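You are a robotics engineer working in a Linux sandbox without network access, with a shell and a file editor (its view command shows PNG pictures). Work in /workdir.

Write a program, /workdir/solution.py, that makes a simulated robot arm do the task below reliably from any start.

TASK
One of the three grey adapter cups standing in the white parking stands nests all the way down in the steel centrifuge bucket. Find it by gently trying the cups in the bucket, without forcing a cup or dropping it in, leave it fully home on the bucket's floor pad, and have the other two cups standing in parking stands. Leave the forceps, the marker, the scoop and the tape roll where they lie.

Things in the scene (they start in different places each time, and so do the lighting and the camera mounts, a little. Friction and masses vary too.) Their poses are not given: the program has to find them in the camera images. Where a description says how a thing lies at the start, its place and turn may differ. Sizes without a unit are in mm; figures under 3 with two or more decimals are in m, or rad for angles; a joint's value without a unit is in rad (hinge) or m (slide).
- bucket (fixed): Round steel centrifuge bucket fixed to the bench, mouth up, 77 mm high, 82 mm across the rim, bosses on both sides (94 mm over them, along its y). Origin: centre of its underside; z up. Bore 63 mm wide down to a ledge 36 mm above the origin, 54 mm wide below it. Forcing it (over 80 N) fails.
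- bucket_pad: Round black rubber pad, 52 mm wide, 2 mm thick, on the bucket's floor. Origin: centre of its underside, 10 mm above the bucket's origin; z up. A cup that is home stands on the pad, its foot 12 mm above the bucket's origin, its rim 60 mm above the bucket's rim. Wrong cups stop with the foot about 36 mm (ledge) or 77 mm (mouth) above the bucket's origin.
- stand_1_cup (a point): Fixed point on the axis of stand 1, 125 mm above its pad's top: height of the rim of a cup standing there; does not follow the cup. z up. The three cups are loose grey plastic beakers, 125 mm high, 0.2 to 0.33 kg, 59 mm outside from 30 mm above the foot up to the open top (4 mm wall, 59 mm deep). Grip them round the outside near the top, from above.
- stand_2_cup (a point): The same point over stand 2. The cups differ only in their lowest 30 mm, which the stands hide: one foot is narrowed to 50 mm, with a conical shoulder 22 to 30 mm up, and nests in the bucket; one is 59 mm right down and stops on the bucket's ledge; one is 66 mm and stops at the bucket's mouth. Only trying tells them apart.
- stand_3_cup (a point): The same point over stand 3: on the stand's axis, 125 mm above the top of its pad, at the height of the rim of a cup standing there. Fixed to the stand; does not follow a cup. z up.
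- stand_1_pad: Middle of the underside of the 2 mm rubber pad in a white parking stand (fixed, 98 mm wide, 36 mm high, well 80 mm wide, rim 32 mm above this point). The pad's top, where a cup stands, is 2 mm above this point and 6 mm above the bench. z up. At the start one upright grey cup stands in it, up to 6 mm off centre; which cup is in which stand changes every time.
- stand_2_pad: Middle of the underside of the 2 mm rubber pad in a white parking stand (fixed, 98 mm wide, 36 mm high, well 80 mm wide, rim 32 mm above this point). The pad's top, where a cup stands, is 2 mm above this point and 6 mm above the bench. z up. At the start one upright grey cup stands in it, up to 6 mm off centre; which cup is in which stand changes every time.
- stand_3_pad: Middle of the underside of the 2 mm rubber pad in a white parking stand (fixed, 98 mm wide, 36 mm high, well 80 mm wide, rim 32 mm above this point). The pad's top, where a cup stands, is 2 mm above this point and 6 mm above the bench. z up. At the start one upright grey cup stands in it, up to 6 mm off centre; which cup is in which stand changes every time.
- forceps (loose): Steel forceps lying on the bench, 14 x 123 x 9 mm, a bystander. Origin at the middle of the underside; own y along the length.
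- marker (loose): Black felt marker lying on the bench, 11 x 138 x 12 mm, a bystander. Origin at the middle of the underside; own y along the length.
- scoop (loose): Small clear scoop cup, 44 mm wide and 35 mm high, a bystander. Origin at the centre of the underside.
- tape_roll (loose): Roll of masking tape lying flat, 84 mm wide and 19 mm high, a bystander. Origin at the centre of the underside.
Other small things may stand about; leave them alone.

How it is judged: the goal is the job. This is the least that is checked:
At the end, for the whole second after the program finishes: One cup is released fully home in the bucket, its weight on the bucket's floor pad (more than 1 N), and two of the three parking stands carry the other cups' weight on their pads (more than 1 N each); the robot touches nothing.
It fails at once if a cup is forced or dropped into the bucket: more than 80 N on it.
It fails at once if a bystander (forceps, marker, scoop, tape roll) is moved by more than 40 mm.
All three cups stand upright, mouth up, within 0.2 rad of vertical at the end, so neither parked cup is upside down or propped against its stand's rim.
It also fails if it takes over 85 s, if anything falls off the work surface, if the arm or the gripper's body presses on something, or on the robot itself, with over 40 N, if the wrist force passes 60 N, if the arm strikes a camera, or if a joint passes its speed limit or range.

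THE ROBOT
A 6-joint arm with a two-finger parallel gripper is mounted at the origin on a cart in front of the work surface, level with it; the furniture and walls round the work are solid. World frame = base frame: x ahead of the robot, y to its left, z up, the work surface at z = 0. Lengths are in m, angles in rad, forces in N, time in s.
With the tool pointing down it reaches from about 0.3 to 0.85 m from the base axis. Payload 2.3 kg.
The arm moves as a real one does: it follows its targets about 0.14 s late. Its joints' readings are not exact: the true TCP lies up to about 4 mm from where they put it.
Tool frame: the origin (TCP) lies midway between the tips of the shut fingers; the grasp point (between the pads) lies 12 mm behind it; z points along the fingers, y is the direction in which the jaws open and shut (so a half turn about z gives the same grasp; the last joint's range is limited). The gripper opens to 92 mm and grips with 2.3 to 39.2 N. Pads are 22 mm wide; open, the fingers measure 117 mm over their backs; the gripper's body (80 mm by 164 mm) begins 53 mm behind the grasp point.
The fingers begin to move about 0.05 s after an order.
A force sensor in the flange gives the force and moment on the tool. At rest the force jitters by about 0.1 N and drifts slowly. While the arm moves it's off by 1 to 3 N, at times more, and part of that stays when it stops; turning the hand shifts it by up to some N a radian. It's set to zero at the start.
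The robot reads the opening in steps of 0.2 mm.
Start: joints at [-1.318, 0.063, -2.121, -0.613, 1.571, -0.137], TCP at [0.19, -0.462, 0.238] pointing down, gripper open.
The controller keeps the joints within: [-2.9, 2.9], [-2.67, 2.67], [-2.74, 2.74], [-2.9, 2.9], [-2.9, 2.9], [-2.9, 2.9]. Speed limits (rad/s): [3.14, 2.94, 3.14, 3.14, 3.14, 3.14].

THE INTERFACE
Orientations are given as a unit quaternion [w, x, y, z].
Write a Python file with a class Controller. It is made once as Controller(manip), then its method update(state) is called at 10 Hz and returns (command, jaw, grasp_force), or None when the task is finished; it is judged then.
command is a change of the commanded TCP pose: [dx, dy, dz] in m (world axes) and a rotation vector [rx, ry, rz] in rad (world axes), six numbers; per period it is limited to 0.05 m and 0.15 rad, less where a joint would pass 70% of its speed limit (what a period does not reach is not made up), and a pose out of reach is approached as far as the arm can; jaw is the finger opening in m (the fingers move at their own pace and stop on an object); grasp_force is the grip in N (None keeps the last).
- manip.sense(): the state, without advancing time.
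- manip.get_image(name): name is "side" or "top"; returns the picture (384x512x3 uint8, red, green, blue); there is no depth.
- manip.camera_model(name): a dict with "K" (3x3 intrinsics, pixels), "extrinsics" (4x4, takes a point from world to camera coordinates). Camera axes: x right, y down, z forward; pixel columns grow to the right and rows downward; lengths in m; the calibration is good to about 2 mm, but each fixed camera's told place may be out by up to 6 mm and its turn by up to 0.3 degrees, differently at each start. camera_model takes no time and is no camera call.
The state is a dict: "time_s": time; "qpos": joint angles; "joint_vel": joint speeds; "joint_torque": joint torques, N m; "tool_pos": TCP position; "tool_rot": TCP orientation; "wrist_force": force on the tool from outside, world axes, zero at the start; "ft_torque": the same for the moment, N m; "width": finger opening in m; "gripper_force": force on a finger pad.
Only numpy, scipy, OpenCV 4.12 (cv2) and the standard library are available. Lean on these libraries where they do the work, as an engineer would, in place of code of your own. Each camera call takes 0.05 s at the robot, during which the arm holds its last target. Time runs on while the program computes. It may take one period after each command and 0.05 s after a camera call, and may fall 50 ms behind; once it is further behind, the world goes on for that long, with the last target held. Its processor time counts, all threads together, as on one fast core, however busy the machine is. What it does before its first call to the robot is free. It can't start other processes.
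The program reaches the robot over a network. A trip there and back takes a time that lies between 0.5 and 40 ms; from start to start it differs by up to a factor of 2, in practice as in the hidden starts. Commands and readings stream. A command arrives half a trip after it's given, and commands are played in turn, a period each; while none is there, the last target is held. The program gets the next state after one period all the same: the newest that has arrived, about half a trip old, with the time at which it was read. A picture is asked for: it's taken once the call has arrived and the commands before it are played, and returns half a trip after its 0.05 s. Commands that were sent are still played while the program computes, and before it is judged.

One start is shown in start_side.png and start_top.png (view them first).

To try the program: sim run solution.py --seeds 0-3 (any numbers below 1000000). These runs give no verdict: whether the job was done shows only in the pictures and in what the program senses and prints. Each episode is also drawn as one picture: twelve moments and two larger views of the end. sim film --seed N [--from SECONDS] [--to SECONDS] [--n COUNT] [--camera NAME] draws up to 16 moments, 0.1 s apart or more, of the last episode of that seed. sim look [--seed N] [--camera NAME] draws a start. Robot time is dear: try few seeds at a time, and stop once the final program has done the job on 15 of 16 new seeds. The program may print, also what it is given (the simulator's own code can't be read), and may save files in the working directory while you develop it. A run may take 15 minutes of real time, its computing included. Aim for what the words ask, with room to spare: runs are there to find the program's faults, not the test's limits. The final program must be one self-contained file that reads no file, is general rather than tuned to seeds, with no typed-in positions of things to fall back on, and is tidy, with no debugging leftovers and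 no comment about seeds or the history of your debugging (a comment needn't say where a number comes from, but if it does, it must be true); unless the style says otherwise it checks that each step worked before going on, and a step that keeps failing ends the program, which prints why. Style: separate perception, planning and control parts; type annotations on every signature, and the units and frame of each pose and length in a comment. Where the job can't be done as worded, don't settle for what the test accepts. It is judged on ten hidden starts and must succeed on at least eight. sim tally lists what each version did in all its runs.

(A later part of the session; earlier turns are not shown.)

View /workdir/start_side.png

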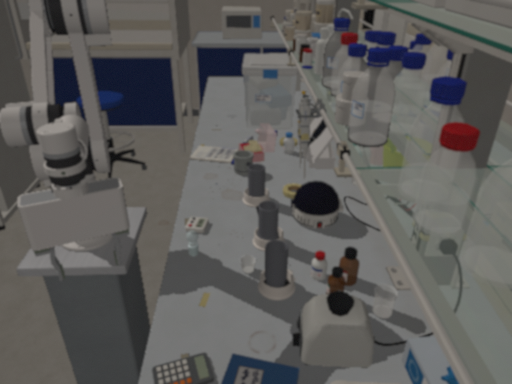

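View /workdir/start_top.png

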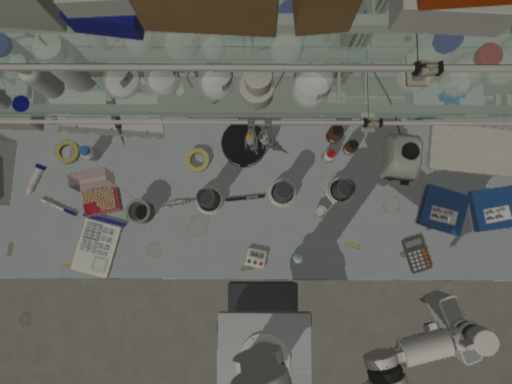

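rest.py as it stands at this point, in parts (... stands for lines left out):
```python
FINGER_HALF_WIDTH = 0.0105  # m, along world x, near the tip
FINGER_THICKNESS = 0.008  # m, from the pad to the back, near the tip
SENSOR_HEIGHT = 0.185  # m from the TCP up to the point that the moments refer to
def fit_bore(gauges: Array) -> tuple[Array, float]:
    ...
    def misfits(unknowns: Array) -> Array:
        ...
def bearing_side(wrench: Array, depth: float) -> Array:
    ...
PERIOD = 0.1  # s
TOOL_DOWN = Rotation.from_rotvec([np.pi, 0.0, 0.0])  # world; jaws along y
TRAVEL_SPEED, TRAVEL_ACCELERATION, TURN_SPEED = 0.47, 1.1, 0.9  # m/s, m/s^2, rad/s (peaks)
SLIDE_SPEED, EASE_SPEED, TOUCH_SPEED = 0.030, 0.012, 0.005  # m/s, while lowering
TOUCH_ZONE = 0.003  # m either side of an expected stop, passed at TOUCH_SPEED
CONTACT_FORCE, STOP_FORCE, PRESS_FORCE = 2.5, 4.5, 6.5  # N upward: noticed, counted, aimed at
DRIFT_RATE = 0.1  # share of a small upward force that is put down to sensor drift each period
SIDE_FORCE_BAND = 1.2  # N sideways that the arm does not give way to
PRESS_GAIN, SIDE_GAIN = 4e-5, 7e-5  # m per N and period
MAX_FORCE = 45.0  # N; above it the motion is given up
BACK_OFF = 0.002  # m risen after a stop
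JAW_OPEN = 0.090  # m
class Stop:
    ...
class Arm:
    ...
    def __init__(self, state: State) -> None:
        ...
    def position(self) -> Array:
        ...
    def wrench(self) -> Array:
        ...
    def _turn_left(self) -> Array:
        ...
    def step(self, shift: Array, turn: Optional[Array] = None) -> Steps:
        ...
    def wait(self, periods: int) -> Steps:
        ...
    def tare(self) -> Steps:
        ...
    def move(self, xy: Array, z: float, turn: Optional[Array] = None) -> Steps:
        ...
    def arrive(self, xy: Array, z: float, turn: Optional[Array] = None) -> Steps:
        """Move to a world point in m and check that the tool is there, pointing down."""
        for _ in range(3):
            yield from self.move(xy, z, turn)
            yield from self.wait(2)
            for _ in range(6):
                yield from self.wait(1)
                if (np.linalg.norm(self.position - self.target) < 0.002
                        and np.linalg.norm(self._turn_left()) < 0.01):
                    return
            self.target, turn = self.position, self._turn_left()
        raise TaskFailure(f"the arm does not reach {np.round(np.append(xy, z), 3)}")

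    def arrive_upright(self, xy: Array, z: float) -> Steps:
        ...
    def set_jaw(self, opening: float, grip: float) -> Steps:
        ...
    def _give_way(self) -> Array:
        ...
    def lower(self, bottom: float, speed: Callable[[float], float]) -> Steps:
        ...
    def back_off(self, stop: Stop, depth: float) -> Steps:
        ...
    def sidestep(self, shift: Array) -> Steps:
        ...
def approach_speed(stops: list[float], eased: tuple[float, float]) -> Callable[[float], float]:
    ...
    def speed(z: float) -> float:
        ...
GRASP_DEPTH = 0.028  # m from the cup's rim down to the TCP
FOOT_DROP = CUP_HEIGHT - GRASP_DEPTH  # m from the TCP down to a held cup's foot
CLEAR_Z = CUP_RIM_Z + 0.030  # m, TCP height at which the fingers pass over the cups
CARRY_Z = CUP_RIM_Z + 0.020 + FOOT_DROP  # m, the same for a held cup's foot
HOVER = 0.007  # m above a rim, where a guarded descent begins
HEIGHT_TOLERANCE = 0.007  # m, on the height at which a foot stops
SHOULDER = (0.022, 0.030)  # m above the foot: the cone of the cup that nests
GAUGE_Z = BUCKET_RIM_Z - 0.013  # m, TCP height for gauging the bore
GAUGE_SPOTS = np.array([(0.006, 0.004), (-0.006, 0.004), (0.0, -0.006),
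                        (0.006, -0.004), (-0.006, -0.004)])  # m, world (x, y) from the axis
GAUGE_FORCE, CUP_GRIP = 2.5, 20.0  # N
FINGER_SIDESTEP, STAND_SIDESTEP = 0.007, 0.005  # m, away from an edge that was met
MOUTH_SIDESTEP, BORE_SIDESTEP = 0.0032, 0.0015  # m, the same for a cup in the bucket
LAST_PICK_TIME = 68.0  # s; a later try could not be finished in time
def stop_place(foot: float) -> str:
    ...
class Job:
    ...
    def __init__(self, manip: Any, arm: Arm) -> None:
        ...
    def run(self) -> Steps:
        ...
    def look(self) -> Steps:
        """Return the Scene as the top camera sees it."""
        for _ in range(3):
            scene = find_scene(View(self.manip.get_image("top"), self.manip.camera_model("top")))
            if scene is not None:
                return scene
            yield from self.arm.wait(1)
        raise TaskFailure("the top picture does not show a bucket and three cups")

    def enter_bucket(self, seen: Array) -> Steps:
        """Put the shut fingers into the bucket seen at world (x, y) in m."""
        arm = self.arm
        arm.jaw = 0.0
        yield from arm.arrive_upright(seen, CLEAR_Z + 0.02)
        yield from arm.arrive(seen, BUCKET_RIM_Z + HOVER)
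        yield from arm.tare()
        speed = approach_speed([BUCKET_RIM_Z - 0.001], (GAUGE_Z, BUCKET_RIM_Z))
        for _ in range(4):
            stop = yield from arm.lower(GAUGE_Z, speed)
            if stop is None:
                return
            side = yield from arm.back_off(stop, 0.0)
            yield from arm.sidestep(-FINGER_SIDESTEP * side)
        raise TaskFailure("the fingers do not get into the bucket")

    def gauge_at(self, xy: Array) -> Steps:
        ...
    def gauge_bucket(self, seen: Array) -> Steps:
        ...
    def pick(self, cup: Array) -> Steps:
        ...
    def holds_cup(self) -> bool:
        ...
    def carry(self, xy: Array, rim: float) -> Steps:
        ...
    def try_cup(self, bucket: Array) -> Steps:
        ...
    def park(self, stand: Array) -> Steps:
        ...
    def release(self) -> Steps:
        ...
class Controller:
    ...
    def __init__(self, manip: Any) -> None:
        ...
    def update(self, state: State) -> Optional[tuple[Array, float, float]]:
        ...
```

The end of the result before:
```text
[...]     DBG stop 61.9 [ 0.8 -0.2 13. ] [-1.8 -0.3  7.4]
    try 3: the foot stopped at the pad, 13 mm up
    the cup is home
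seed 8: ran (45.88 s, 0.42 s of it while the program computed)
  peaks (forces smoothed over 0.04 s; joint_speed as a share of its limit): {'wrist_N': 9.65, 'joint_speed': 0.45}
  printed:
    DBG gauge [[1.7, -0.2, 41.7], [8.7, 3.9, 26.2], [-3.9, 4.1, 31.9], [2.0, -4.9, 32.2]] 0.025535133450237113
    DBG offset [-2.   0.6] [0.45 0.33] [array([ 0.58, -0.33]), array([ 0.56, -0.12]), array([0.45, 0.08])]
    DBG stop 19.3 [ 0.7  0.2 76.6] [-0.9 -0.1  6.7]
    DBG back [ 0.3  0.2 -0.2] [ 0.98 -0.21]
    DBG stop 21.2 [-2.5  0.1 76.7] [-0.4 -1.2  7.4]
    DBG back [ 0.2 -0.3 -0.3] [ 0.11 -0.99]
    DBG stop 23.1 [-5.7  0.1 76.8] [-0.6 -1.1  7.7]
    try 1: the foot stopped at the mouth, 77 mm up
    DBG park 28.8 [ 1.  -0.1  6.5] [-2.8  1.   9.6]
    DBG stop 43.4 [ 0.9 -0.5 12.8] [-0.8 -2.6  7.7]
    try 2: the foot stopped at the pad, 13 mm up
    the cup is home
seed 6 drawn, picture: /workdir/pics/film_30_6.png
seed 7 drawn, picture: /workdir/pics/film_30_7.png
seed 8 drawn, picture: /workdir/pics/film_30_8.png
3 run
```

```bash
cd /workdir; python3 - <<'E'
s=open('rest.py').read()
s=s.replace('''        for _ in range(3):
            stop = yield from arm.lower(pad - 2''','''        for _ in range(4):
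            stop = yield from arm.lower(pad - 2''')
open('rest.py','w').write(s)
E
cat perc.py rest.py | grep -v DBG > solution.py; python3 -m pyflakes solution.py; awk 'length>100' solution.py; cat solution.py
```

```text
COARSE_STEPS = [(a, b) for a in range(-6, 7, 3) for b in range(-6, 7, 3) if a * a + b * b < 50]  # mm
            print(f"try {number}: the foot stopped at the {stop_place(foot)}, {1e3 * foot:.0f} mm up")
"""Find the adapter cup that nests in the centrifuge bucket by trying the cups in it.

The top camera places the bucket, stands and cups to about a centimetre. The fingers
then gauge the bucket's bore, which gives its exact place and the camera's offset from
the arm. Each cup is lowered into the bucket under force control until it stops; the
height of the stop tells whether it is home or goes back to its stand.

Units are m, rad, N and s unless a name says otherwise. Frame: world (the robot's base),
x ahead, y to the left, z up from the bench. The tool points down throughout, with its
jaws along world y.
"""
from collections import deque
from dataclasses import dataclass
from itertools import combinations, product
from typing import Any, Callable, Generator, Optional

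import cv2
import numpy as np
from scipy.optimize import least_squares
from scipy.spatial.transform import Rotation
from scipy.special import expit

Array = np.ndarray
State = dict[str, Any]
Steps = Generator[Array, None, Any]  # yields one six-number command a period

# ---------------------------------------------------------------------------
# Known shapes. Lengths in m; "_Z" values are world heights above the bench.
# ---------------------------------------------------------------------------
BUCKET_RIM_R, BUCKET_BORE_R, BUCKET_LOWER_R = 0.041, 0.0315, 0.027
BUCKET_RIM_Z, BUCKET_LEDGE_Z, BUCKET_PAD_Z = 0.077, 0.036, 0.012
STAND_BASE_R, STAND_WALL_R, STAND_WELL_R = 0.049, 0.045, 0.040
STAND_RIM_Z, STAND_PAD_Z = 0.036, 0.006
CUP_R, CUP_INNER_R, CUP_HEIGHT, CUP_DEPTH = 0.0295, 0.0255, 0.125, 0.059
CUP_RIM_Z = STAND_PAD_Z + CUP_HEIGHT


class TaskFailure(Exception):
    """A step failed for good; the message says why."""


# ---------------------------------------------------------------------------
# Perception: fit drawn models of the round objects to the top picture.
# Places are world (x, y) in m, as the camera's told calibration puts them.
# ---------------------------------------------------------------------------
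SEARCH_X, SEARCH_Y = (0.25, 0.65), (-0.60, 0.60)  # m, world: the bench within reach
SEARCH_TILE = 0.10  # m; one template serves a tile of about this size
PATCH_HALF = 24  # pixels from a patch's middle to its edge
EDGE_BLUR = 0.36  # pixels, scale of the logistic edge profile
COARSE_STEPS = [(a, b) for a in range(-6, 7, 3) for b in range(-6, 7, 3) if a * a + b * b < 50]  # mm
MIN_SCORE = 0.4


@dataclass
class Station:
    """A parking stand and the cup in it; world (x, y) of their axes in m."""

    stand: Array
    cup: Array


@dataclass
class Scene:
    """The bucket's axis, world (x, y) in m, and the three stations."""

    bucket: Array
    stations: list[Station]


class View:
    """A grey picture with its pinhole camera."""

    def __init__(self, image: Array, model: dict[str, Any]) -> None:
        self.grey = image.astype(np.float32).mean(axis=2)
        self.intrinsics = np.asarray(model["K"], float)
        extrinsics = np.asarray(model["extrinsics"], float)
        self.rotation = extrinsics[:3, :3]  # world axes to camera axes
        self.origin = -self.rotation.T @ extrinsics[:3, 3]  # m, world

    def project(self, xy: Array, z: float) -> Array:
        """Pixel (column, row) of a world point given in m."""
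        point = self.intrinsics @ self.rotation @ (np.append(xy, z) - self.origin)
        return point[:2] / point[2]

    def slopes(self, pixels: Array) -> Array:
        """World (dx/dz, dy/dz) of the rays through pixels (..., 2)."""
        points = np.concatenate([pixels, np.ones_like(pixels[..., :1])], axis=-1)
        rays = points @ np.linalg.inv(self.intrinsics).T @ self.rotation
        return rays[..., :2] / rays[..., 2:]


class Patch:
    """The square of a view round a world point, on which shapes can be drawn."""

    def __init__(self, view: View, xy: Array, z: float) -> None:
        size = 2 * PATCH_HALF + 1
        self.middle = np.round(view.project(xy, z))  # pixel (column, row)
        self.grey = cv2.getRectSubPix(view.grey, (size, size), tuple(self.middle))
        steps = np.arange(size) - PATCH_HALF
        slopes = view.slopes(np.stack(np.meshgrid(steps, steps), axis=-1) + self.middle)
        self._slopes = slopes[..., 0] + 1j * slopes[..., 1]  # (x, y) held as x + iy
        self._origin = view.origin
        self._blur = EDGE_BLUR * (view.origin[2] - z) / view.intrinsics[0, 0]  # m

    def _offsets(self, axis: Array, z: float | Array) -> Array:
        """Where each ray crosses height z, from a vertical axis; x + iy in m."""
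        return complex(*(self._origin[:2] - axis)) + self._slopes * (z - self._origin[2])

    def disc(self, axis: Array, radius: float, z: float | Array) -> Array:
        """Share of each pixel that a level disc covers (m, world)."""
        return expit((radius - np.abs(self._offsets(axis, z))) / self._blur)

    def cylinder(self, axis: Array, radius: float, low: float, high: float) -> Array:
        """Share of each pixel that an upright cylinder covers (m, world)."""
        nearest = -np.real(self._offsets(axis, 0.0) / (self._slopes + 1e-9))
        return self.disc(axis, radius, np.clip(nearest, low, high))


def paint(layers: list[Array]) -> Array:
    """Visible share of the background and of each layer, painted in order."""
    shares, free = [], np.ones_like(layers[0])
    for layer in reversed(layers):
        shares.append(free * layer)
        free = free - shares[-1]
    return np.stack([free] + shares[::-1], axis=-1)


def draw_bucket(patch: Patch, axis: Array) -> Array:
    """Surface shares of the bucket at world (x, y) in m."""
    mouth = patch.disc(axis, BUCKET_BORE_R, BUCKET_RIM_Z)
    return paint([
        patch.disc(axis, BUCKET_RIM_R, BUCKET_RIM_Z),
        mouth,
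        np.minimum(mouth, patch.disc(axis, BUCKET_BORE_R, BUCKET_LEDGE_Z)),
        np.minimum(mouth, patch.disc(axis, BUCKET_LOWER_R, BUCKET_LEDGE_Z)),
        np.minimum(mouth, patch.disc(axis, BUCKET_LOWER_R, BUCKET_PAD_Z)),
    ])


def draw_station(patch: Patch, axes: Array) -> Array:
    """Surface shares of a stand and its cup; axes = their world (x, y, x, y) in m."""
    stand, cup = axes[:2], axes[2:]
    well = patch.disc(stand, STAND_WELL_R, STAND_RIM_Z)
    mouth = patch.disc(cup, CUP_INNER_R, CUP_RIM_Z)
    return paint([
        patch.cylinder(stand, STAND_WALL_R, STAND_PAD_Z, STAND_RIM_Z),
        patch.disc(stand, STAND_WALL_R, STAND_RIM_Z),
        well,
        np.minimum(well, patch.disc(stand, STAND_WELL_R, STAND_PAD_Z)),
        patch.cylinder(cup, CUP_R, STAND_RIM_Z, CUP_RIM_Z),
        patch.disc(cup, CUP_R, CUP_RIM_Z),
        mouth,
        np.minimum(mouth, patch.disc(cup, CUP_INNER_R, CUP_RIM_Z - CUP_DEPTH)),
    ])


@dataclass(frozen=True)
class Shape:
    """How one kind of object looks from above."""

    draw: Callable[[Patch, Array], Array]
    axes: int  # number of (x, y) pairs that draw takes
    moves: tuple[tuple[int, ...], ...]  # which of the pairs each round of the coarse search moves
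    z: float  # m, world height on which its patch is centred
    shades: tuple[float, ...]  # typical grey of each surface; the bench is 1
    light: int  # index of the light rim among the surfaces
    dark: slice  # the darkest surfaces


BUCKET = Shape(draw_bucket, 1, ((1,),), 0.05, (0.9, 1.0, 0.45, 0.9, 0.4, 0.2), 1, slice(5, 6))
STATION = Shape(draw_station, 2, ((1, 1), (0, 1), (1, 0)), 0.06,
                (0.95, 0.7, 1.0, 0.45, 0.25, 0.3, 0.5, 0.3, 0.55), 2, slice(4, 6))


@dataclass
class Match:
    """A fitted shape: world (x, y) pairs in m, and a score, 1 at best."""

    axes: Array
    score: float


def footprint(shares: Array) -> Array:
    """Mask of the pixels on a drawn object or right beside it."""
    return cv2.dilate((shares[..., 0] < 0.5).astype(np.uint8), np.ones((3, 3), np.uint8)) > 0


def propose(view: View, shape: Shape, count: int) -> list[Array]:
    """The best template matches for a shape, as world (x, y) in m."""
    reach = int(SEARCH_TILE * view.intrinsics[0, 0] / view.origin[2] / 2) + 3  # pixels
    size = 2 * (PATCH_HALF + reach) + 1
    found = []
    for x in np.arange(SEARCH_X[0] + SEARCH_TILE / 2, SEARCH_X[1], SEARCH_TILE):
        for y in np.arange(SEARCH_Y[0] + SEARCH_TILE / 2, SEARCH_Y[1], SEARCH_TILE):
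            tile = np.array([x, y])
            patch = Patch(view, tile, shape.z)
            shares = shape.draw(patch, np.tile(tile, shape.axes))
            scores = cv2.matchTemplate(
                cv2.getRectSubPix(view.grey, (size, size), tuple(patch.middle)),
                (shares @ shape.shades).astype(np.float32), cv2.TM_CCOEFF_NORMED,
                mask=footprint(shares).astype(np.float32))
            _, score, _, corner = cv2.minMaxLoc(np.nan_to_num(scores, posinf=0.0, neginf=0.0))
            pixel = view.project(tile, shape.z) + np.array(corner) - reach
            found.append((score, view.origin[:2] + view.slopes(pixel) * (shape.z - view.origin[2])))
    places: list[Array] = []
    for _, place in sorted(found, key=lambda item: -item[0]):
        if all(np.linalg.norm(place - other) > STAND_BASE_R for other in places):
            places.append(place)
    return places[:count]


def detail(picture: Array) -> Array:
    """Edges and thin lines of a picture, without the broad areas that shadows darken."""
    return picture - cv2.GaussianBlur(picture, (5, 5), 1.0)


def refine(view: View, shape: Shape, place: Array) -> Match:
    """Fit a shape near world (x, y) in m; each surface's grey is fitted with it."""
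    patch = Patch(view, place, shape.z)
    start = np.tile(place, shape.axes)
    mask = footprint(shape.draw(patch, start))
    seen = detail(patch.grey / np.percentile(patch.grey, 75))[mask]
    prior = 0.2 * np.eye(len(shape.shades))  # holds barely seen surfaces at their typical grey
    wanted = np.concatenate([seen, prior @ shape.shades])

    def residuals(shift_mm: Array) -> Array:
        design = np.vstack([detail(shape.draw(patch, start + 1e-3 * shift_mm))[mask], prior])
        return design @ np.linalg.solve(design.T @ design, design.T @ wanted) - wanted

    shift = np.zeros(start.size)
    for moved in shape.moves:
        shift = min((shift + np.kron(moved, step) for step in COARSE_STEPS),
                    key=lambda trial: np.abs(residuals(trial)).sum())
    fit = least_squares(residuals, shift, loss="cauchy", f_scale=0.03, ftol=1e-3, max_nfev=15)
    axes = start + 1e-3 * fit.x
    shares = shape.draw(patch, axes)
    fine = np.corrcoef(seen + fit.fun[:seen.size], seen)[0, 1]
    broad = np.corrcoef(shares[mask] @ shape.shades, patch.grey[mask])[0, 1]
    dark = np.average(patch.grey, weights=shares[..., shape.dark].sum(axis=-1))
    light = np.average(patch.grey, weights=shares[..., shape.light])
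    return Match(axes, float(min(fine, broad) + 1 - dark / light) / 2)


def find_scene(view: View) -> Optional[Scene]:
    """The best set of one bucket and three stations that do not overlap, if any."""
    def matches(shape: Shape, count: int) -> list[Match]:
        fitted = (refine(view, shape, place) for place in propose(view, shape, count))
        return [match for match in fitted if match.score > MIN_SCORE]

    sets = [(bucket, *stations) for bucket, stations
            in product(matches(BUCKET, 3), combinations(matches(STATION, 6), 3))]
    sets = [found for found in sets
            if all(np.linalg.norm(a.axes[:2] - b.axes[:2]) > 2 * BUCKET_RIM_R
                   for a, b in combinations(found, 2))]
    if not sets:
        return None
    bucket, *stations = max(sets, key=lambda found: sum(match.score for match in found))
    return Scene(bucket.axes, [Station(match.axes[:2], match.axes[2:]) for match in stations])


# ---------------------------------------------------------------------------
# Perception by touch. Places are world (x, y) in m, as the arm's joints read them.
# ---------------------------------------------------------------------------
FINGER_HALF_WIDTH = 0.0105  # m, along world x, near the tip
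FINGER_THICKNESS = 0.008  # m, from the pad to the back, near the tip
SENSOR_HEIGHT = 0.185  # m from the TCP up to the point that the moments refer to


def fit_bore(gauges: Array) -> tuple[Array, float]:
    """The bore's axis and the largest misfit in m, from rows of (TCP x, TCP y, opening).

    In each row the outer corner of a finger touches the wall of the bore.
    """
    def misfits(unknowns: Array) -> Array:
        axis, extra_thickness = unknowns[:2], unknowns[2]
        apart = np.abs(gauges[:, :2] - axis)
        reach = np.hypot(apart[:, 0] + FINGER_HALF_WIDTH,
                         apart[:, 1] + gauges[:, 2] / 2 + FINGER_THICKNESS + extra_thickness)
        return 1e3 * np.append(reach - BUCKET_BORE_R, 0.3 * extra_thickness)  # mm

    starts = np.vstack([gauges[:, :2].mean(axis=0), gauges[:, :2]])
    best = min((least_squares(misfits, np.append(start, 0.0)) for start in starts),
               key=lambda fit: fit.cost)
    return best.x[:2], 1e-3 * float(np.abs(best.fun).max())


def bearing_side(wrench: Array, depth: float) -> Array:
    """World (x, y) unit vector from the tool's axis to an upward push `depth` m below the TCP.

    `wrench` is the push's force (N) and moment (N m) in world axes.
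    """
    force, moment, lever = wrench[:3], wrench[3:], SENSOR_HEIGHT + depth
    side = np.array([-moment[1] - lever * force[0], moment[0] - lever * force[1]])
    return side / max(np.linalg.norm(side), 1e-9)


# ---------------------------------------------------------------------------
# Control: motions of the arm and gripper. Positions are the TCP's, world frame, in m.
# ---------------------------------------------------------------------------
PERIOD = 0.1  # s
TOOL_DOWN = Rotation.from_rotvec([np.pi, 0.0, 0.0])  # world; jaws along y
TRAVEL_SPEED, TRAVEL_ACCELERATION, TURN_SPEED = 0.47, 1.1, 0.9  # m/s, m/s^2, rad/s (peaks)
SLIDE_SPEED, EASE_SPEED, TOUCH_SPEED = 0.030, 0.012, 0.005  # m/s, while lowering
TOUCH_ZONE = 0.003  # m either side of an expected stop, passed at TOUCH_SPEED
CONTACT_FORCE, STOP_FORCE, PRESS_FORCE = 2.5, 4.5, 6.5  # N upward: noticed, counted, aimed at
DRIFT_RATE = 0.1  # share of a small upward force that is put down to sensor drift each period
SIDE_FORCE_BAND = 1.2  # N sideways that the arm does not give way to
PRESS_GAIN, SIDE_GAIN = 4e-5, 7e-5  # m per N and period
MAX_FORCE = 45.0  # N; above it the motion is given up
BACK_OFF = 0.002  # m risen after a stop
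JAW_OPEN = 0.090  # m


@dataclass
class Stop:
    """Where a descent ended: TCP position (m); force (N) and moment (N m); world axes."""

    position: Array
    wrench: Array


class Arm:
    """Motion primitives, as generators that yield one command a period."""

    def __init__(self, state: State) -> None:
        self.state = state
< truncated lines 329-365 >
...       drift = np.mean(readings, axis=0)
        self._zero = self._zero + drift
        return drift

    def move(self, xy: Array, z: float, turn: Optional[Array] = None) -> Steps:
        """Move the target smoothly in a straight line to a world point in m."""
        turn = np.zeros(3) if turn is None else turn
        shift = np.append(xy, z) - self.target
        length = np.linalg.norm(shift)
        duration = max(np.pi / 2 * length / TRAVEL_SPEED,
                       np.pi / 2 * np.linalg.norm(turn) / TURN_SPEED,
                       np.pi * np.sqrt(length / (2 * TRAVEL_ACCELERATION)), PERIOD)
        phases = np.linspace(0.0, np.pi, int(np.ceil(duration / PERIOD)) + 1)
        for share in np.diff(-np.cos(phases) / 2):
            yield from self.step(share * shift, share * turn)

    def arrive(self, xy: Array, z: float, turn: Optional[Array] = None) -> Steps:
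        """Move to a world point in m and check that the tool is there, pointing down."""
        for _ in range(3):
            yield from self.move(xy, z, turn)
            yield from self.wait(2)
            for _ in range(6):
                yield from self.wait(1)
                if (np.linalg.norm(self.position - self.target) < 0.002
                        and np.linalg.norm(self._turn_left()) < 0.01):
                    return
            self.target, turn = self.position, self._turn_left()
        raise TaskFailure(f"the arm does not reach {np.round(np.append(xy, z), 3)}")

    def arrive_upright(self, xy: Array, z: float) -> Steps:
        """Like arrive, turning the tool to TOOL_DOWN on the way."""
        yield from self.arrive(xy, z, self._turn_left())

    def set_jaw(self, opening: float, grip: float) -> Steps:
        """Order an opening (m) with a force (N) and wait until the fingers stand still."""
        self.jaw, self.grip = opening, grip
        yield from self.wait(3)
        for _ in range(15):
            before = self.state["width"]
            yield from self.wait(1)
            if abs(self.state["width"] - before) < 0.0005:
                return

    def _give_way(self) -> Array:
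        """World (x, y) shift in m that relieves a sideways force."""
        side = self.wrench[:2]
        size = max(np.linalg.norm(side), SIDE_FORCE_BAND)
        return side / size * min(SIDE_GAIN * (size - SIDE_FORCE_BAND), 0.001)

    def lower(self, bottom: float, speed: Callable[[float], float]) -> Steps:
        """Descend, giving way sideways, until stopped; returns the Stop, or None at `bottom`.

        `bottom` is a TCP height in m; `speed` gives m/s for a commanded TCP height.
        """
        recent: deque[Array] = deque(maxlen=4)  # position and wrench while in contact
        deadline = self.state["time_s"] + 15.0
        while self.target[2] > bottom:
            wrench = self.wrench
            if np.linalg.norm(wrench[:3]) > MAX_FORCE or self.state["time_s"] > deadline:
                yield from self.move(self.target[:2], self.position[2] + 0.003)
                raise TaskFailure("a descent jammed")
            drop = speed(self.target[2]) * PERIOD
            if wrench[2] > CONTACT_FORCE:
                drop = min(drop, PRESS_GAIN * (PRESS_FORCE - wrench[2]))
            else:
                self._zero[2] += DRIFT_RATE * wrench[2]
            if wrench[2] > STOP_FORCE:
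                recent.append(np.concatenate([self.position, wrench]))
            else:
                recent.clear()
            if len(recent) == recent.maxlen and recent[0][2] - recent[-1][2] < 0.0002:
                return Stop(*np.split(np.mean(recent, axis=0), [3]))
            yield from self.step(np.append(self._give_way(), -drop))
        return None

    def back_off(self, stop: Stop, depth: float) -> Steps:
        """Rise off a stop `depth` m below the TCP; return its side, a world unit (x, y)."""
        yield from self.move(self.target[:2], stop.position[2] + BACK_OFF)
        yield from self.wait(2)
        drift = yield from self.tare()
        return bearing_side(stop.wrench - drift, depth)

    def sidestep(self, shift: Array) -> Steps:
        """Shift level by world (x, y) in m."""
        yield from self.move(self.target[:2] + shift, self.target[2])


def approach_speed(stops: list[float], eased: tuple[float, float]) -> Callable[[float], float]:
    """Speed (m/s) by TCP height: least at the `stops`, low in the `eased` span (m, world)."""
    def speed(z: float) -> float:
        if any(-TOUCH_ZONE - 0.001 < z - stop <= TOUCH_ZONE + 1e-6 for stop in stops):
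            return TOUCH_SPEED
        fastest = EASE_SPEED if eased[0] < z <= eased[1] else SLIDE_SPEED
        to_next_zone = [z - stop - TOUCH_ZONE for stop in stops if stop < z]
        return max(TOUCH_SPEED, min([fastest] + [gap / PERIOD for gap in to_next_zone]))
    return speed


# ---------------------------------------------------------------------------
# Planning: the order of the work and its checks. World frame, m.
# ---------------------------------------------------------------------------
GRASP_DEPTH = 0.028  # m from the cup's rim down to the TCP
FOOT_DROP = CUP_HEIGHT - GRASP_DEPTH  # m from the TCP down to a held cup's foot
CLEAR_Z = CUP_RIM_Z + 0.030  # m, TCP height at which the fingers pass over the cups
CARRY_Z = CUP_RIM_Z + 0.020 + FOOT_DROP  # m, the same for a held cup's foot
HOVER = 0.007  # m above a rim, where a guarded descent begins
HEIGHT_TOLERANCE = 0.007  # m, on the height at which a foot stops
SHOULDER = (0.022, 0.030)  # m above the foot: the cone of the cup that nests
GAUGE_Z = BUCKET_RIM_Z - 0.013  # m, TCP height for gauging the bore
GAUGE_SPOTS = np.array([(0.006, 0.004), (-0.006, 0.004), (0.0, -0.006),
                        (0.006, -0.004), (-0.006, -0.004)])  # m, world (x, y) from the axis
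GAUGE_FORCE, CUP_GRIP = 2.5, 20.0  # N
FINGER_SIDESTEP, STAND_SIDESTEP = 0.007, 0.005  # m, away from an edge that was met
MOUTH_SIDESTEP, BORE_SIDESTEP = 0.0032, 0.0015  # m, the same for a cup in the bucket
LAST_PICK_TIME = 68.0  # s; a later try could not be finished in time


def stop_place(foot: float) -> str:
    """Name the part of the bucket that stops a foot at this world height in m."""
    for name, z in (("mouth", BUCKET_RIM_Z), ("ledge", BUCKET_LEDGE_Z), ("pad", BUCKET_PAD_Z)):
        if abs(foot - z) < HEIGHT_TOLERANCE:
            return name
    return "bore"


class Job:
    """The task, from the first picture to the last release."""

    def __init__(self, manip: Any, arm: Arm) -> None:
        self.manip = manip
        self.arm = arm

    def run(self) -> Steps:
        """Try the cups, nearest to the bucket first, until one is home."""
        scene = yield from self.look()
        bucket = yield from self.gauge_bucket(scene.bucket)
        offset = bucket - scene.bucket  # m, world (x, y): from camera places to arm places
        stations = sorted((Station(s.stand + offset, s.cup + offset) for s in scene.stations),
                          key=lambda station: np.linalg.norm(station.cup - bucket))
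        for number, station in enumerate(2 * stations, 1):
            if self.arm.state["time_s"] > LAST_PICK_TIME:
                break
            yield from self.pick(station.cup)
            foot = yield from self.try_cup(bucket)
            print(f"try {number}: the foot stopped at the {stop_place(foot)}, {1e3 * foot:.0f} mm up")
            if stop_place(foot) == "pad":
                yield from self.release()
                print("the cup is home")
                return
            yield from self.arm.move(self.arm.target[:2], CARRY_Z)
            station.cup = yield from self.park(station.stand)
        raise TaskFailure("no cup went home in the bucket")

    def look(self) -> Steps:
        """Return the Scene as the top camera sees it."""
        for _ in range(3):
            scene = find_scene(View(self.manip.get_image("top"), self.manip.camera_model("top")))
            if scene is not None:
                return scene
            yield from self.arm.wait(1)
        raise TaskFailure("the top picture does not show a bucket and three cups")

    def enter_bucket(self, seen: Array) -> Steps:
        """Put the shut fingers into the bucket seen at world (x, y) in m."""
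        arm = self.arm
        arm.jaw = 0.0
        yield from arm.arrive_upright(seen, CLEAR_Z + 0.02)
        yield from arm.arrive(seen, BUCKET_RIM_Z + HOVER)
        yield from arm.tare()
        speed = approach_speed([BUCKET_RIM_Z - 0.001], (GAUGE_Z, BUCKET_RIM_Z))
        for _ in range(4):
            stop = yield from arm.lower(GAUGE_Z, speed)
            if stop is None:
                return
            side = yield from arm.back_off(stop, 0.0)
            yield from arm.sidestep(-FINGER_SIDESTEP * side)
        raise TaskFailure("the fingers do not get into the bucket")

    def gauge_at(self, xy: Array) -> Steps:
        """Open the fingers against the bore at world (x, y); return (x, y, opening) in m."""
        arm = self.arm
        yield from arm.move(xy, GAUGE_Z)
        yield from arm.wait(1)
        yield from arm.set_jaw(2 * BUCKET_BORE_R, GAUGE_FORCE)
        if arm.state["width"] > 2 * (BUCKET_BORE_R - FINGER_THICKNESS):
            raise TaskFailure("the fingers feel no bore where the bucket was seen")
        arm.jaw = 0.010
        return np.append(arm.position[:2], arm.state["width"])

    def gauge_bucket(self, seen: Array) -> Steps:
        """Return the bucket's axis by touch, starting from where it was seen; world m."""
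        arm = self.arm
        yield from self.enter_bucket(seen)
        gauges = [(yield from self.gauge_at(arm.target[:2]))]
        widest = np.sqrt(BUCKET_BORE_R ** 2 - FINGER_HALF_WIDTH ** 2) - FINGER_THICKNESS
        push = arm.wrench[:2]  # the wall pushes towards the axis
        middle = gauges[0][:2] + push / max(np.linalg.norm(push), 1.0) * (widest - gauges[0][2] / 2)
        for spot in GAUGE_SPOTS:
            yield from arm.wait(1)
            gauges.append((yield from self.gauge_at(middle + spot)))
            if len(gauges) >= 4:
                middle, misfit = fit_bore(np.array(gauges))
                if misfit < 0.0006:
                    yield from arm.wait(2)
                    yield from arm.move(middle, CLEAR_Z)
                    return middle
        raise TaskFailure("the touches in the bucket do not fit its bore")

    def pick(self, cup: Array) -> Steps:
        """Grip the cup at world (x, y) in m and lift it to carrying height."""
        arm = self.arm
        for _ in range(2):
            arm.jaw = JAW_OPEN
            yield from arm.arrive(cup, CLEAR_Z)
            yield from arm.arrive(cup, CUP_RIM_Z - GRASP_DEPTH)
            yield from arm.tare()
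            yield from arm.set_jaw(2 * CUP_R - 0.015, CUP_GRIP)
            if self.holds_cup():
                yield from arm.move(cup, CARRY_Z)
                return
            yield from self.release()
        raise TaskFailure("the fingers do not get hold of a cup")

    def holds_cup(self) -> bool:
        """Whether the fingers are pressing on something as wide as a cup."""
        state = self.arm.state
        return abs(state["width"] - 2 * CUP_R) < 0.004 and state["gripper_force"] > CUP_GRIP / 4

    def carry(self, xy: Array, rim: float) -> Steps:
        """Bring the held cup to hover over a rim at world (x, y) and height `rim`, in m."""
        yield from self.arm.arrive(xy, CARRY_Z)
        yield from self.arm.arrive(xy, rim + HOVER + FOOT_DROP)
        if not self.holds_cup():
            raise TaskFailure("the cup was lost on the way")
        yield from self.arm.tare()

    def try_cup(self, bucket: Array) -> Steps:
        """Lower the held cup into the bucket at world (x, y); return its foot's height in m.

        A foot that merely catches an edge is told from one that is too wide by stepping
        away from the side on which it bears, and lowering it again.
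        """
        arm = self.arm
        yield from self.carry(bucket, BUCKET_RIM_Z)
        rim, ledge, pad = (z + FOOT_DROP for z in (BUCKET_RIM_Z, BUCKET_LEDGE_Z, BUCKET_PAD_Z))
        cone = (rim - SHOULDER[1] - TOUCH_ZONE, rim - SHOULDER[0] + TOUCH_ZONE)
        speed = approach_speed([rim, ledge, pad], cone)
        retries = {"mouth": 2, "bore": 3, "ledge": 1, "pad": 0}
        last_x_side = 0.0
        while True:
            stop = yield from arm.lower(pad - HEIGHT_TOLERANCE, speed)
            if stop is None:
                raise TaskFailure("the cup touched nothing in the bucket")
            foot = stop.position[2] - FOOT_DROP
            place = stop_place(foot)
            if retries[place] == 0:
                return foot
            retries[place] -= 1
            side = yield from arm.back_off(stop, FOOT_DROP)
            if place != "mouth":
                yield from arm.sidestep(-BORE_SIDESTEP * side)
            elif side[0] * last_x_side < 0:  # it has borne on both sides: too wide
                return foot
            else:  # the jaws centre the cup along y, so only x can be off
                last_x_side = np.sign(side[0])
                yield from arm.sidestep(np.array([-MOUTH_SIDESTEP * last_x_side, 0.0]))

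    def park(self, stand: Array) -> Steps:
        """Stand the held cup in the stand at world (x, y) in m; return where it is left."""
        arm = self.arm
        yield from self.carry(stand, STAND_RIM_Z)
        rim, pad = STAND_RIM_Z + FOOT_DROP, STAND_PAD_Z + FOOT_DROP
        speed = approach_speed([pad], (rim - TOUCH_ZONE, rim + TOUCH_ZONE))
        for _ in range(4):
            stop = yield from arm.lower(pad - 2 * HEIGHT_TOLERANCE, speed)
            if stop is None:
                break
            if stop.position[2] < pad + HEIGHT_TOLERANCE:
                yield from self.release()
                return stop.position[:2]
            side = yield from arm.back_off(stop, FOOT_DROP)
            yield from arm.sidestep(-STAND_SIDESTEP * side)
        raise TaskFailure("the cup does not come to stand on its stand's pad")

    def release(self) -> Steps:
        """Open the fingers and rise clear of the cups."""
        arm = self.arm
        yield from arm.set_jaw(JAW_OPEN, CUP_GRIP)
        if arm.state["width"] < JAW_OPEN - 0.005:
            raise TaskFailure("the fingers do not open")
        yield from arm.move(arm.target[:2], CLEAR_Z + 0.005)


class Controller:
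    """Runs the job one period at a time."""

    def __init__(self, manip: Any) -> None:
        self.arm = Arm(manip.sense())
        self.steps = Job(manip, self.arm).run()

    def update(self, state: State) -> Optional[tuple[Array, float, float]]:
        """Next (TCP change in world axes: m and rad, opening in m, grip in N), or None."""
        self.arm.state = state
        try:
            return next(self.steps), self.arm.jaw, self.arm.grip
        except StopIteration:
            pass
        except TaskFailure as failure:
            print(f"stopped: {failure}")
        return None
```

```bash
cd /workdir; python3 - <<'E'
s=open('solution.py').read()
def rep(a,b):
    global s
    assert s.count(a)==1,a
    s=s.replace(a,b)
rep("COARSE_STEPS = [(a, b) for a in range(-6, 7, 3) for b in range(-6, 7, 3) if a * a + b * b < 50]  # mm","COARSE_STEPS = [s for s in product(range(-6, 7, 3), repeat=2) if np.hypot(*s) < 7]  # mm, world")
rep("MIN_SCORE = 0.4\n","MIN_SCORE = 0.4  # a match that scores less is discarded\n")
rep('''print(f"try {number}: the foot stopped at the {stop_place(foot)}, {1e3 * foot:.0f} mm up")''','''print(f"try {number}: stopped at the {stop_place(foot)}, foot {1e3 * foot:.0f} mm up")''')
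rep("self.position - self.target) < 0.002","self.position - self.target) < 0.003")
open('solution.py','w').write(s)
E
sim run solution.py --seeds 100-107 | grep -v drawn
```

```text
seed 100: ran (46.82 s, 0.45 s of it while the program computed)
  peaks (forces smoothed over 0.04 s; joint_speed as a share of its limit): {'wrist_N': 8.1, 'joint_speed': 0.27}
  printed:
    try 1: stopped at the ledge, foot 36 mm up
    try 2: stopped at the pad, foot 12 mm up
    the cup is home
seed 101: ran (64.33 s, 0.36 s of it while the program computed)
  peaks (forces smoothed over 0.04 s; joint_speed as a share of its limit): {'wrist_N': 8.57, 'joint_speed': 0.41}
  printed:
    try 1: stopped at the mouth, foot 78 mm up
    try 2: stopped at the ledge, foot 37 mm up
    try 3: stopped at the pad, foot 13 mm up
    the cup is home
seed 102: ran (26.09 s, 0.53 s of it while the program computed)
  peaks (forces smoothed over 0.04 s; joint_speed as a share of its limit): {'wrist_N': 9.88, 'joint_speed': 0.29}
  printed:
    try 1: stopped at the pad, foot 12 mm up
    the cup is home
seed 103: ran (44.85 s, 0.38 s of it while the program computed)
  peaks (forces smoothed over 0.04 s; joint_speed as a share of its limit): {'wrist_N': 10.21, 'joint_speed': 0.45}
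  printed:
    try 1: stopped at the mouth, foot 77 mm up
    try 2: stopped at the pad, foot 12 mm up
    the cup is home
seed 104: ran (26.55 s, 0.58 s of it while the program computed)
  peaks (forces smoothed over 0.04 s; joint_speed as a share of its limit): {'wrist_N': 9.37, 'joint_speed': 0.46}
  printed:
    try 1: stopped at the pad, foot 13 mm up
    the cup is home
seed 105: ran (67.72 s, 0.55 s of it while the program computed)
  peaks (forces smoothed over 0.04 s; joint_speed as a share of its limit): {'wrist_N': 7.4, 'joint_speed': 0.33}
  printed:
    try 1: stopped at the ledge, foot 36 mm up
    try 2: stopped at the mouth, foot 76 mm up
    try 3: stopped at the pad, foot 13 mm up
    the cup is home
seed 106: ran (68.62 s, 0.55 s of it while the program computed)
  peaks (forces smoothed over 0.04 s; joint_speed as a share of its limit): {'wrist_N': 9.32, 'joint_speed': 0.41}
  printed:
    try 1: stopped at the ledge, foot 36 mm up
    try 2: stopped at the mouth, foot 76 mm up
    try 3: stopped at the pad, foot 13 mm up
    the cup is home
seed 107: ran (27.16 s, 0.49 s of it while the program computed)
  peaks (forces smoothed over 0.04 s; joint_speed as a share of its limit): {'wrist_N': 6.56, 'joint_speed': 0.37}
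  printed:
    try 1: stopped at the pad, foot 12 mm up
    the cup is home
8 run
```

```bash
cd /workdir; sim run solution.py --seeds 108-115 | grep -v drawn; python3 -c "
import cv2,glob,numpy as np
for k in range(2):
    T=[]
    for s in range(100+8*k,108+8*k):
        a=cv2.imread(glob.glob(f'pics/film_*_{s}.png')[-1])[675:]
        t=np.hstack([a[130:330,80:520],a[150:430,740:1060][::1][:280]][:1]+[cv2.resize(a[120:440,760:1040],(175,200))])
        t=cv2.resize(t,None,fx=1.55,fy=1.55,interpolation=cv2.INTER_CUBIC);cv2.putText(t,str(s),(5,25),0,.8,(0,0,255),2);T.append(t)
    cv2.imwrite(f'z{k}.png',np.vstack([np.hstack(T[2*r:2*r+2]) for r in range(4)]))
"; sim tally
```

View /workdir/z0.png

View /workdir/z1.png

```text
seed 108: ran (64.69 s, 0.42 s of it while the program computed)
  peaks (forces smoothed over 0.04 s; joint_speed as a share of its limit): {'wrist_N': 9.69, 'joint_speed': 0.35}
  printed:
    try 1: stopped at the ledge, foot 36 mm up
    try 2: stopped at the mouth, foot 77 mm up
    try 3: stopped at the pad, foot 13 mm up
    the cup is home
seed 109: ran (25.88 s, 0.42 s of it while the program computed)
  peaks (forces smoothed over 0.04 s; joint_speed as a share of its limit): {'wrist_N': 7.48, 'joint_speed': 0.26}
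  printed:
    try 1: stopped at the pad, foot 13 mm up
    the cup is home
seed 110: ran (68.6 s, 0.53 s of it while the program computed)
  peaks (forces smoothed over 0.04 s; joint_speed as a share of its limit): {'wrist_N': 9.35, 'joint_speed': 0.39}
  printed:
    try 1: stopped at the ledge, foot 36 mm up
    try 2: stopped at the mouth, foot 77 mm up
    try 3: stopped at the pad, foot 12 mm up
    the cup is home
seed 111: ran (48.45 s, 0.38 s of it while the program computed)
  peaks (forces smoothed over 0.04 s; joint_speed as a share of its limit): {'wrist_N': 7.94, 'joint_speed': 0.32}
  printed:
    try 1: stopped at the ledge, foot 36 mm up
    try 2: stopped at the pad, foot 12 mm up
    the cup is home
seed 112: ran (68.62 s, 0.25 s of it while the program computed)
  peaks (forces smoothed over 0.04 s; joint_speed as a share of its limit): {'wrist_N': 9.63, 'joint_speed': 0.38}
  printed:
    try 1: stopped at the ledge, foot 36 mm up
    try 2: stopped at the mouth, foot 76 mm up
    try 3: stopped at the pad, foot 12 mm up
    the cup is home
seed 113: ran (45.35 s, 0.57 s of it while the program computed)
  peaks (forces smoothed over 0.04 s; joint_speed as a share of its limit): {'wrist_N': 9.83, 'joint_speed': 0.36}
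  printed:
    try 1: stopped at the mouth, foot 78 mm up
    try 2: stopped at the pad, foot 12 mm up
    the cup is home
seed 114: ran (26.25 s, 0.48 s of it while the program computed)
  peaks (forces smoothed over 0.04 s; joint_speed as a share of its limit): {'wrist_N': 7.15, 'joint_speed': 0.41}
  printed:
    try 1: stopped at the pad, foot 13 mm up
    the cup is home
seed 115: ran (43.43 s, 0.36 s of it while the program computed)
  peaks (forces smoothed over 0.04 s; joint_speed as a share of its limit): {'wrist_N': 9.74, 'joint_speed': 0.33}
  printed:
    try 1: stopped at the mouth, foot 78 mm up
    try 2: stopped at the pad, foot 12 mm up
    the cup is home
8 run
version 1, grab.py: 2 runs, on seeds 0-1; peak wrist force 0 N, highest fall 0 mm
version 2, grab.py: 14 runs, on seeds 2-15; peak wrist force 0 N, highest fall 0 mm
version 3, exp1.py: 1 runs, on seeds 0; peak wrist force 26 N, highest fall 0 mm
version 4, dev.py: 2 runs, on seeds 0-1; peak wrist force 10 N, highest fall 0 mm
version 5, dev.py: 4 runs, on seeds 2-5; peak wrist force 12 N, highest fall 0 mm
version 6, stress.py: 1 runs, on seeds 1; peak wrist force 9 N, highest fall 0 mm
version 7, stress.py: 1 runs, on seeds 0; peak wrist force 40 N, highest fall 0 mm
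version 8, stress.py: 1 runs, on seeds 0; peak wrist force 22 N, highest fall 0 mm
version 9, stress.py: 1 runs, on seeds 2; peak wrist force 15 N, highest fall 0 mm
version 10, dev.py: 3 runs, on seeds 6-8; peak wrist force 10 N, highest fall 0 mm
version 11, solution.py as it stands: 16 runs, on seeds 100-115; peak wrist force 10 N, highest fall 0 mm
```

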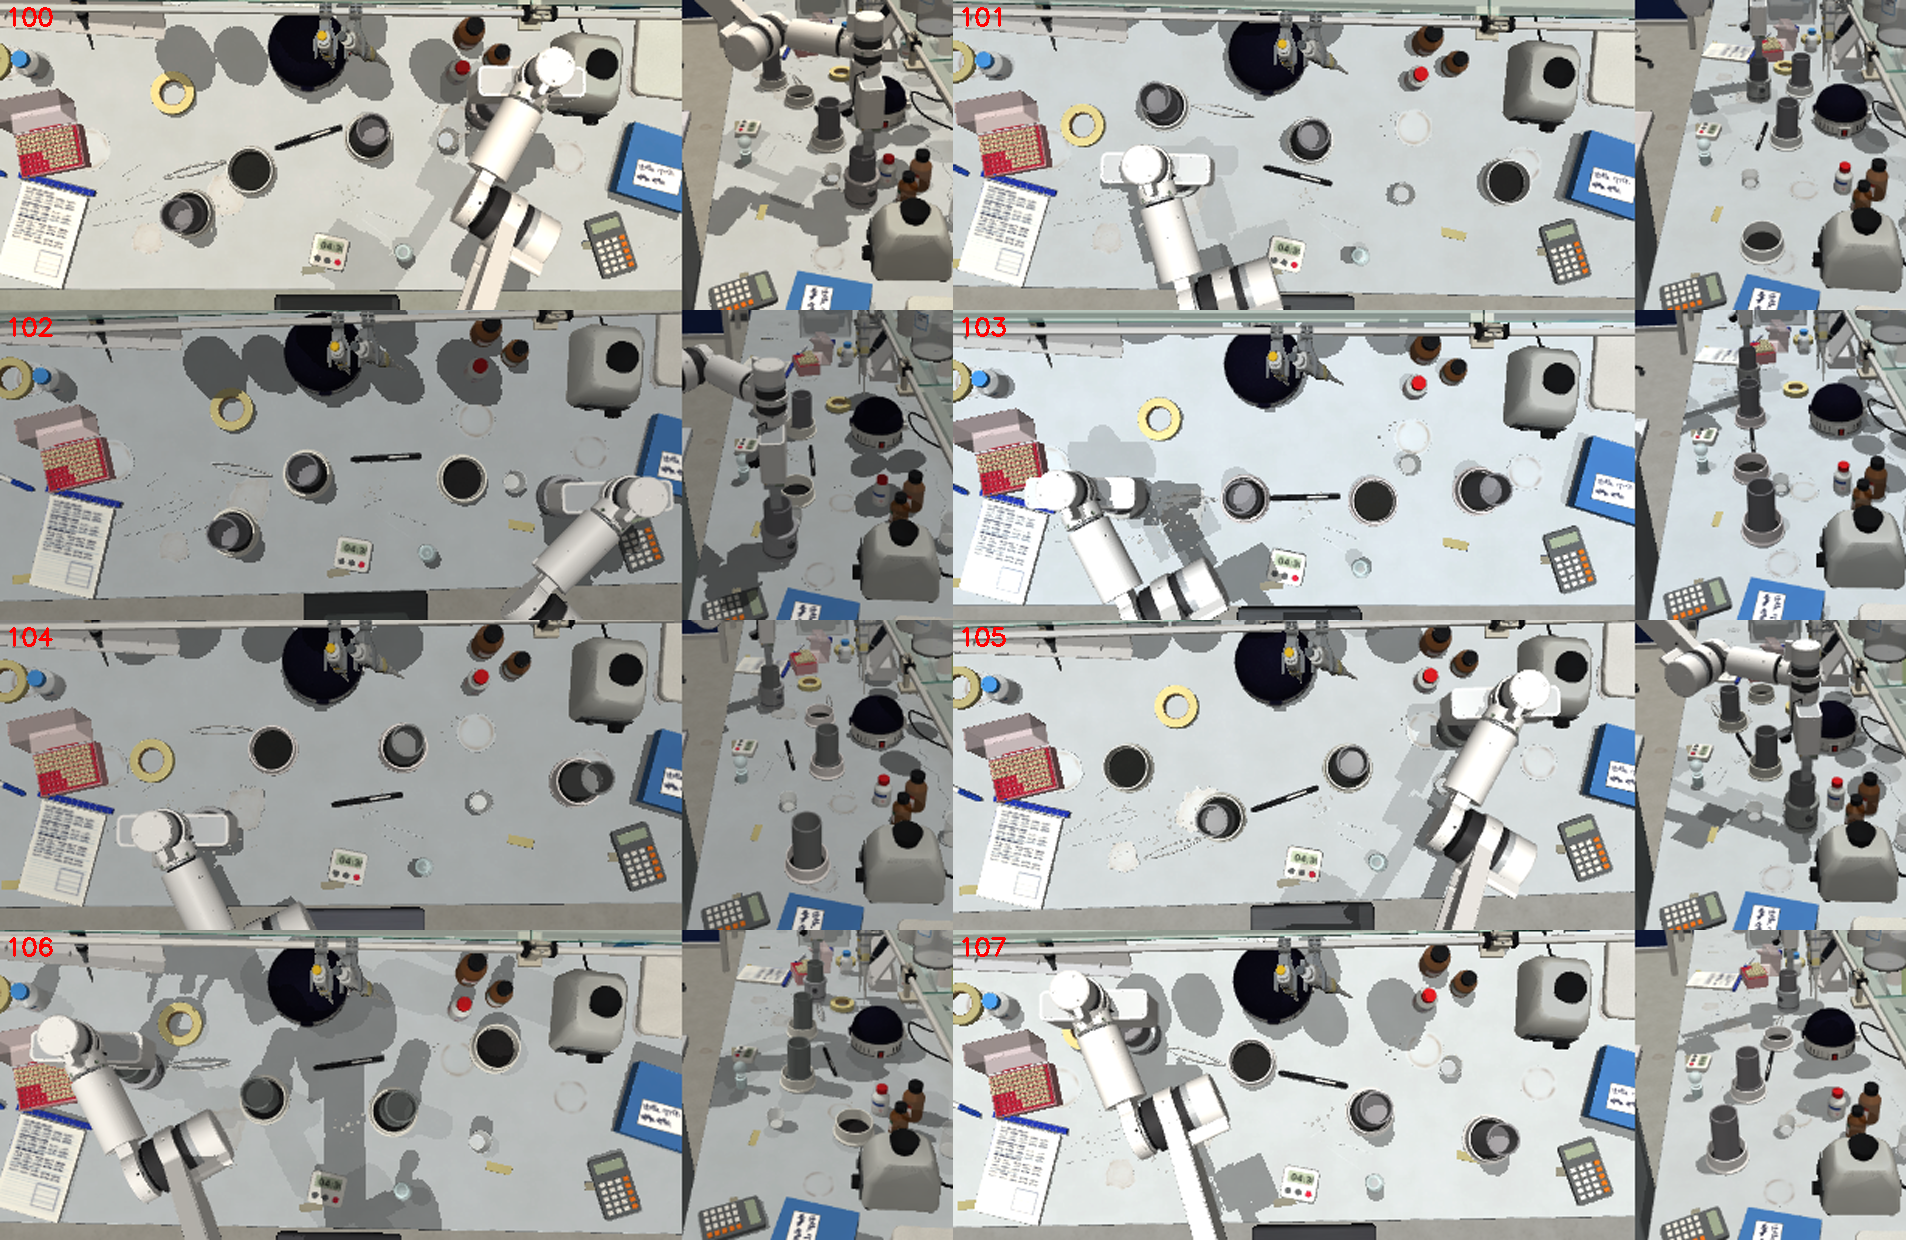

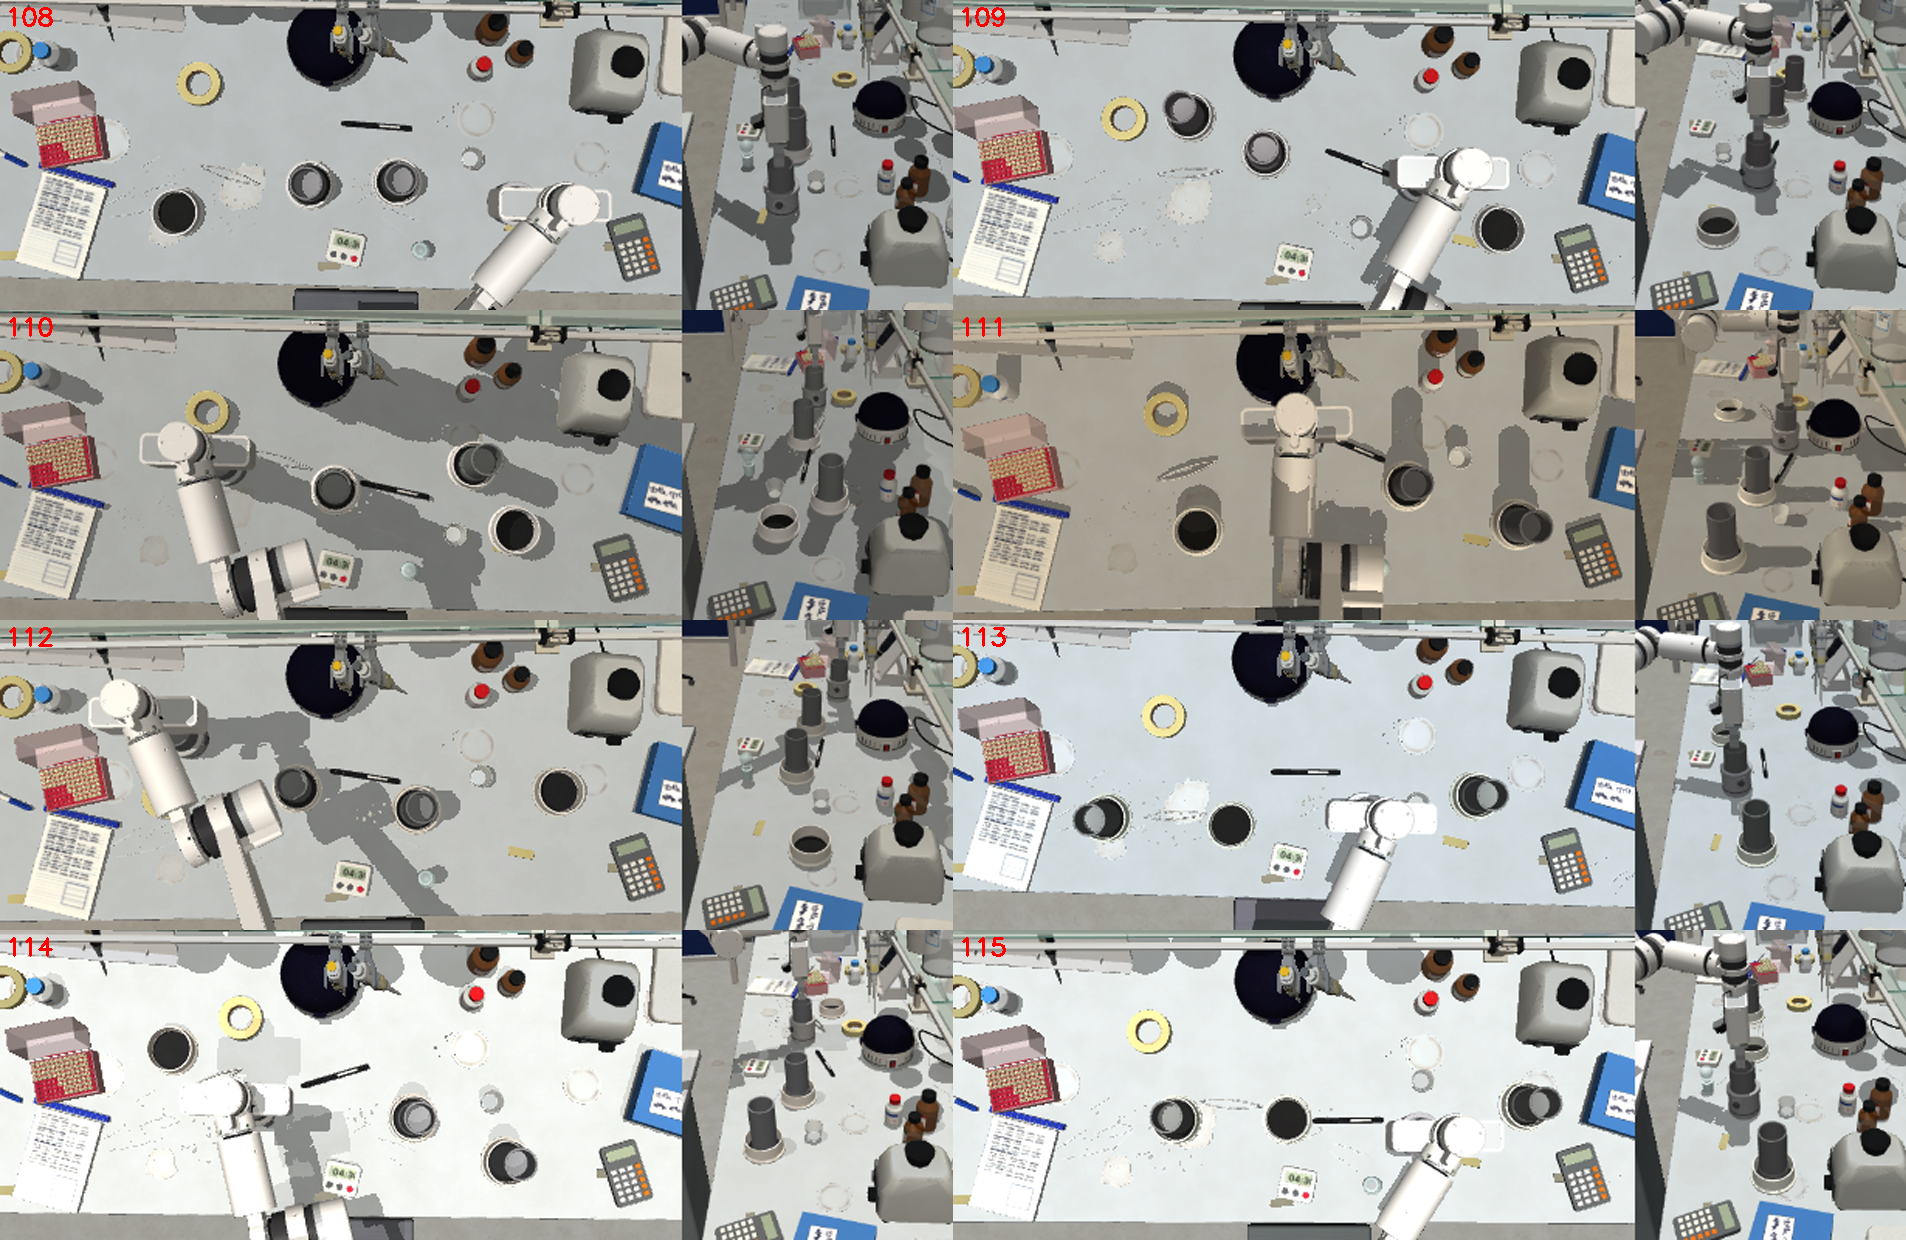

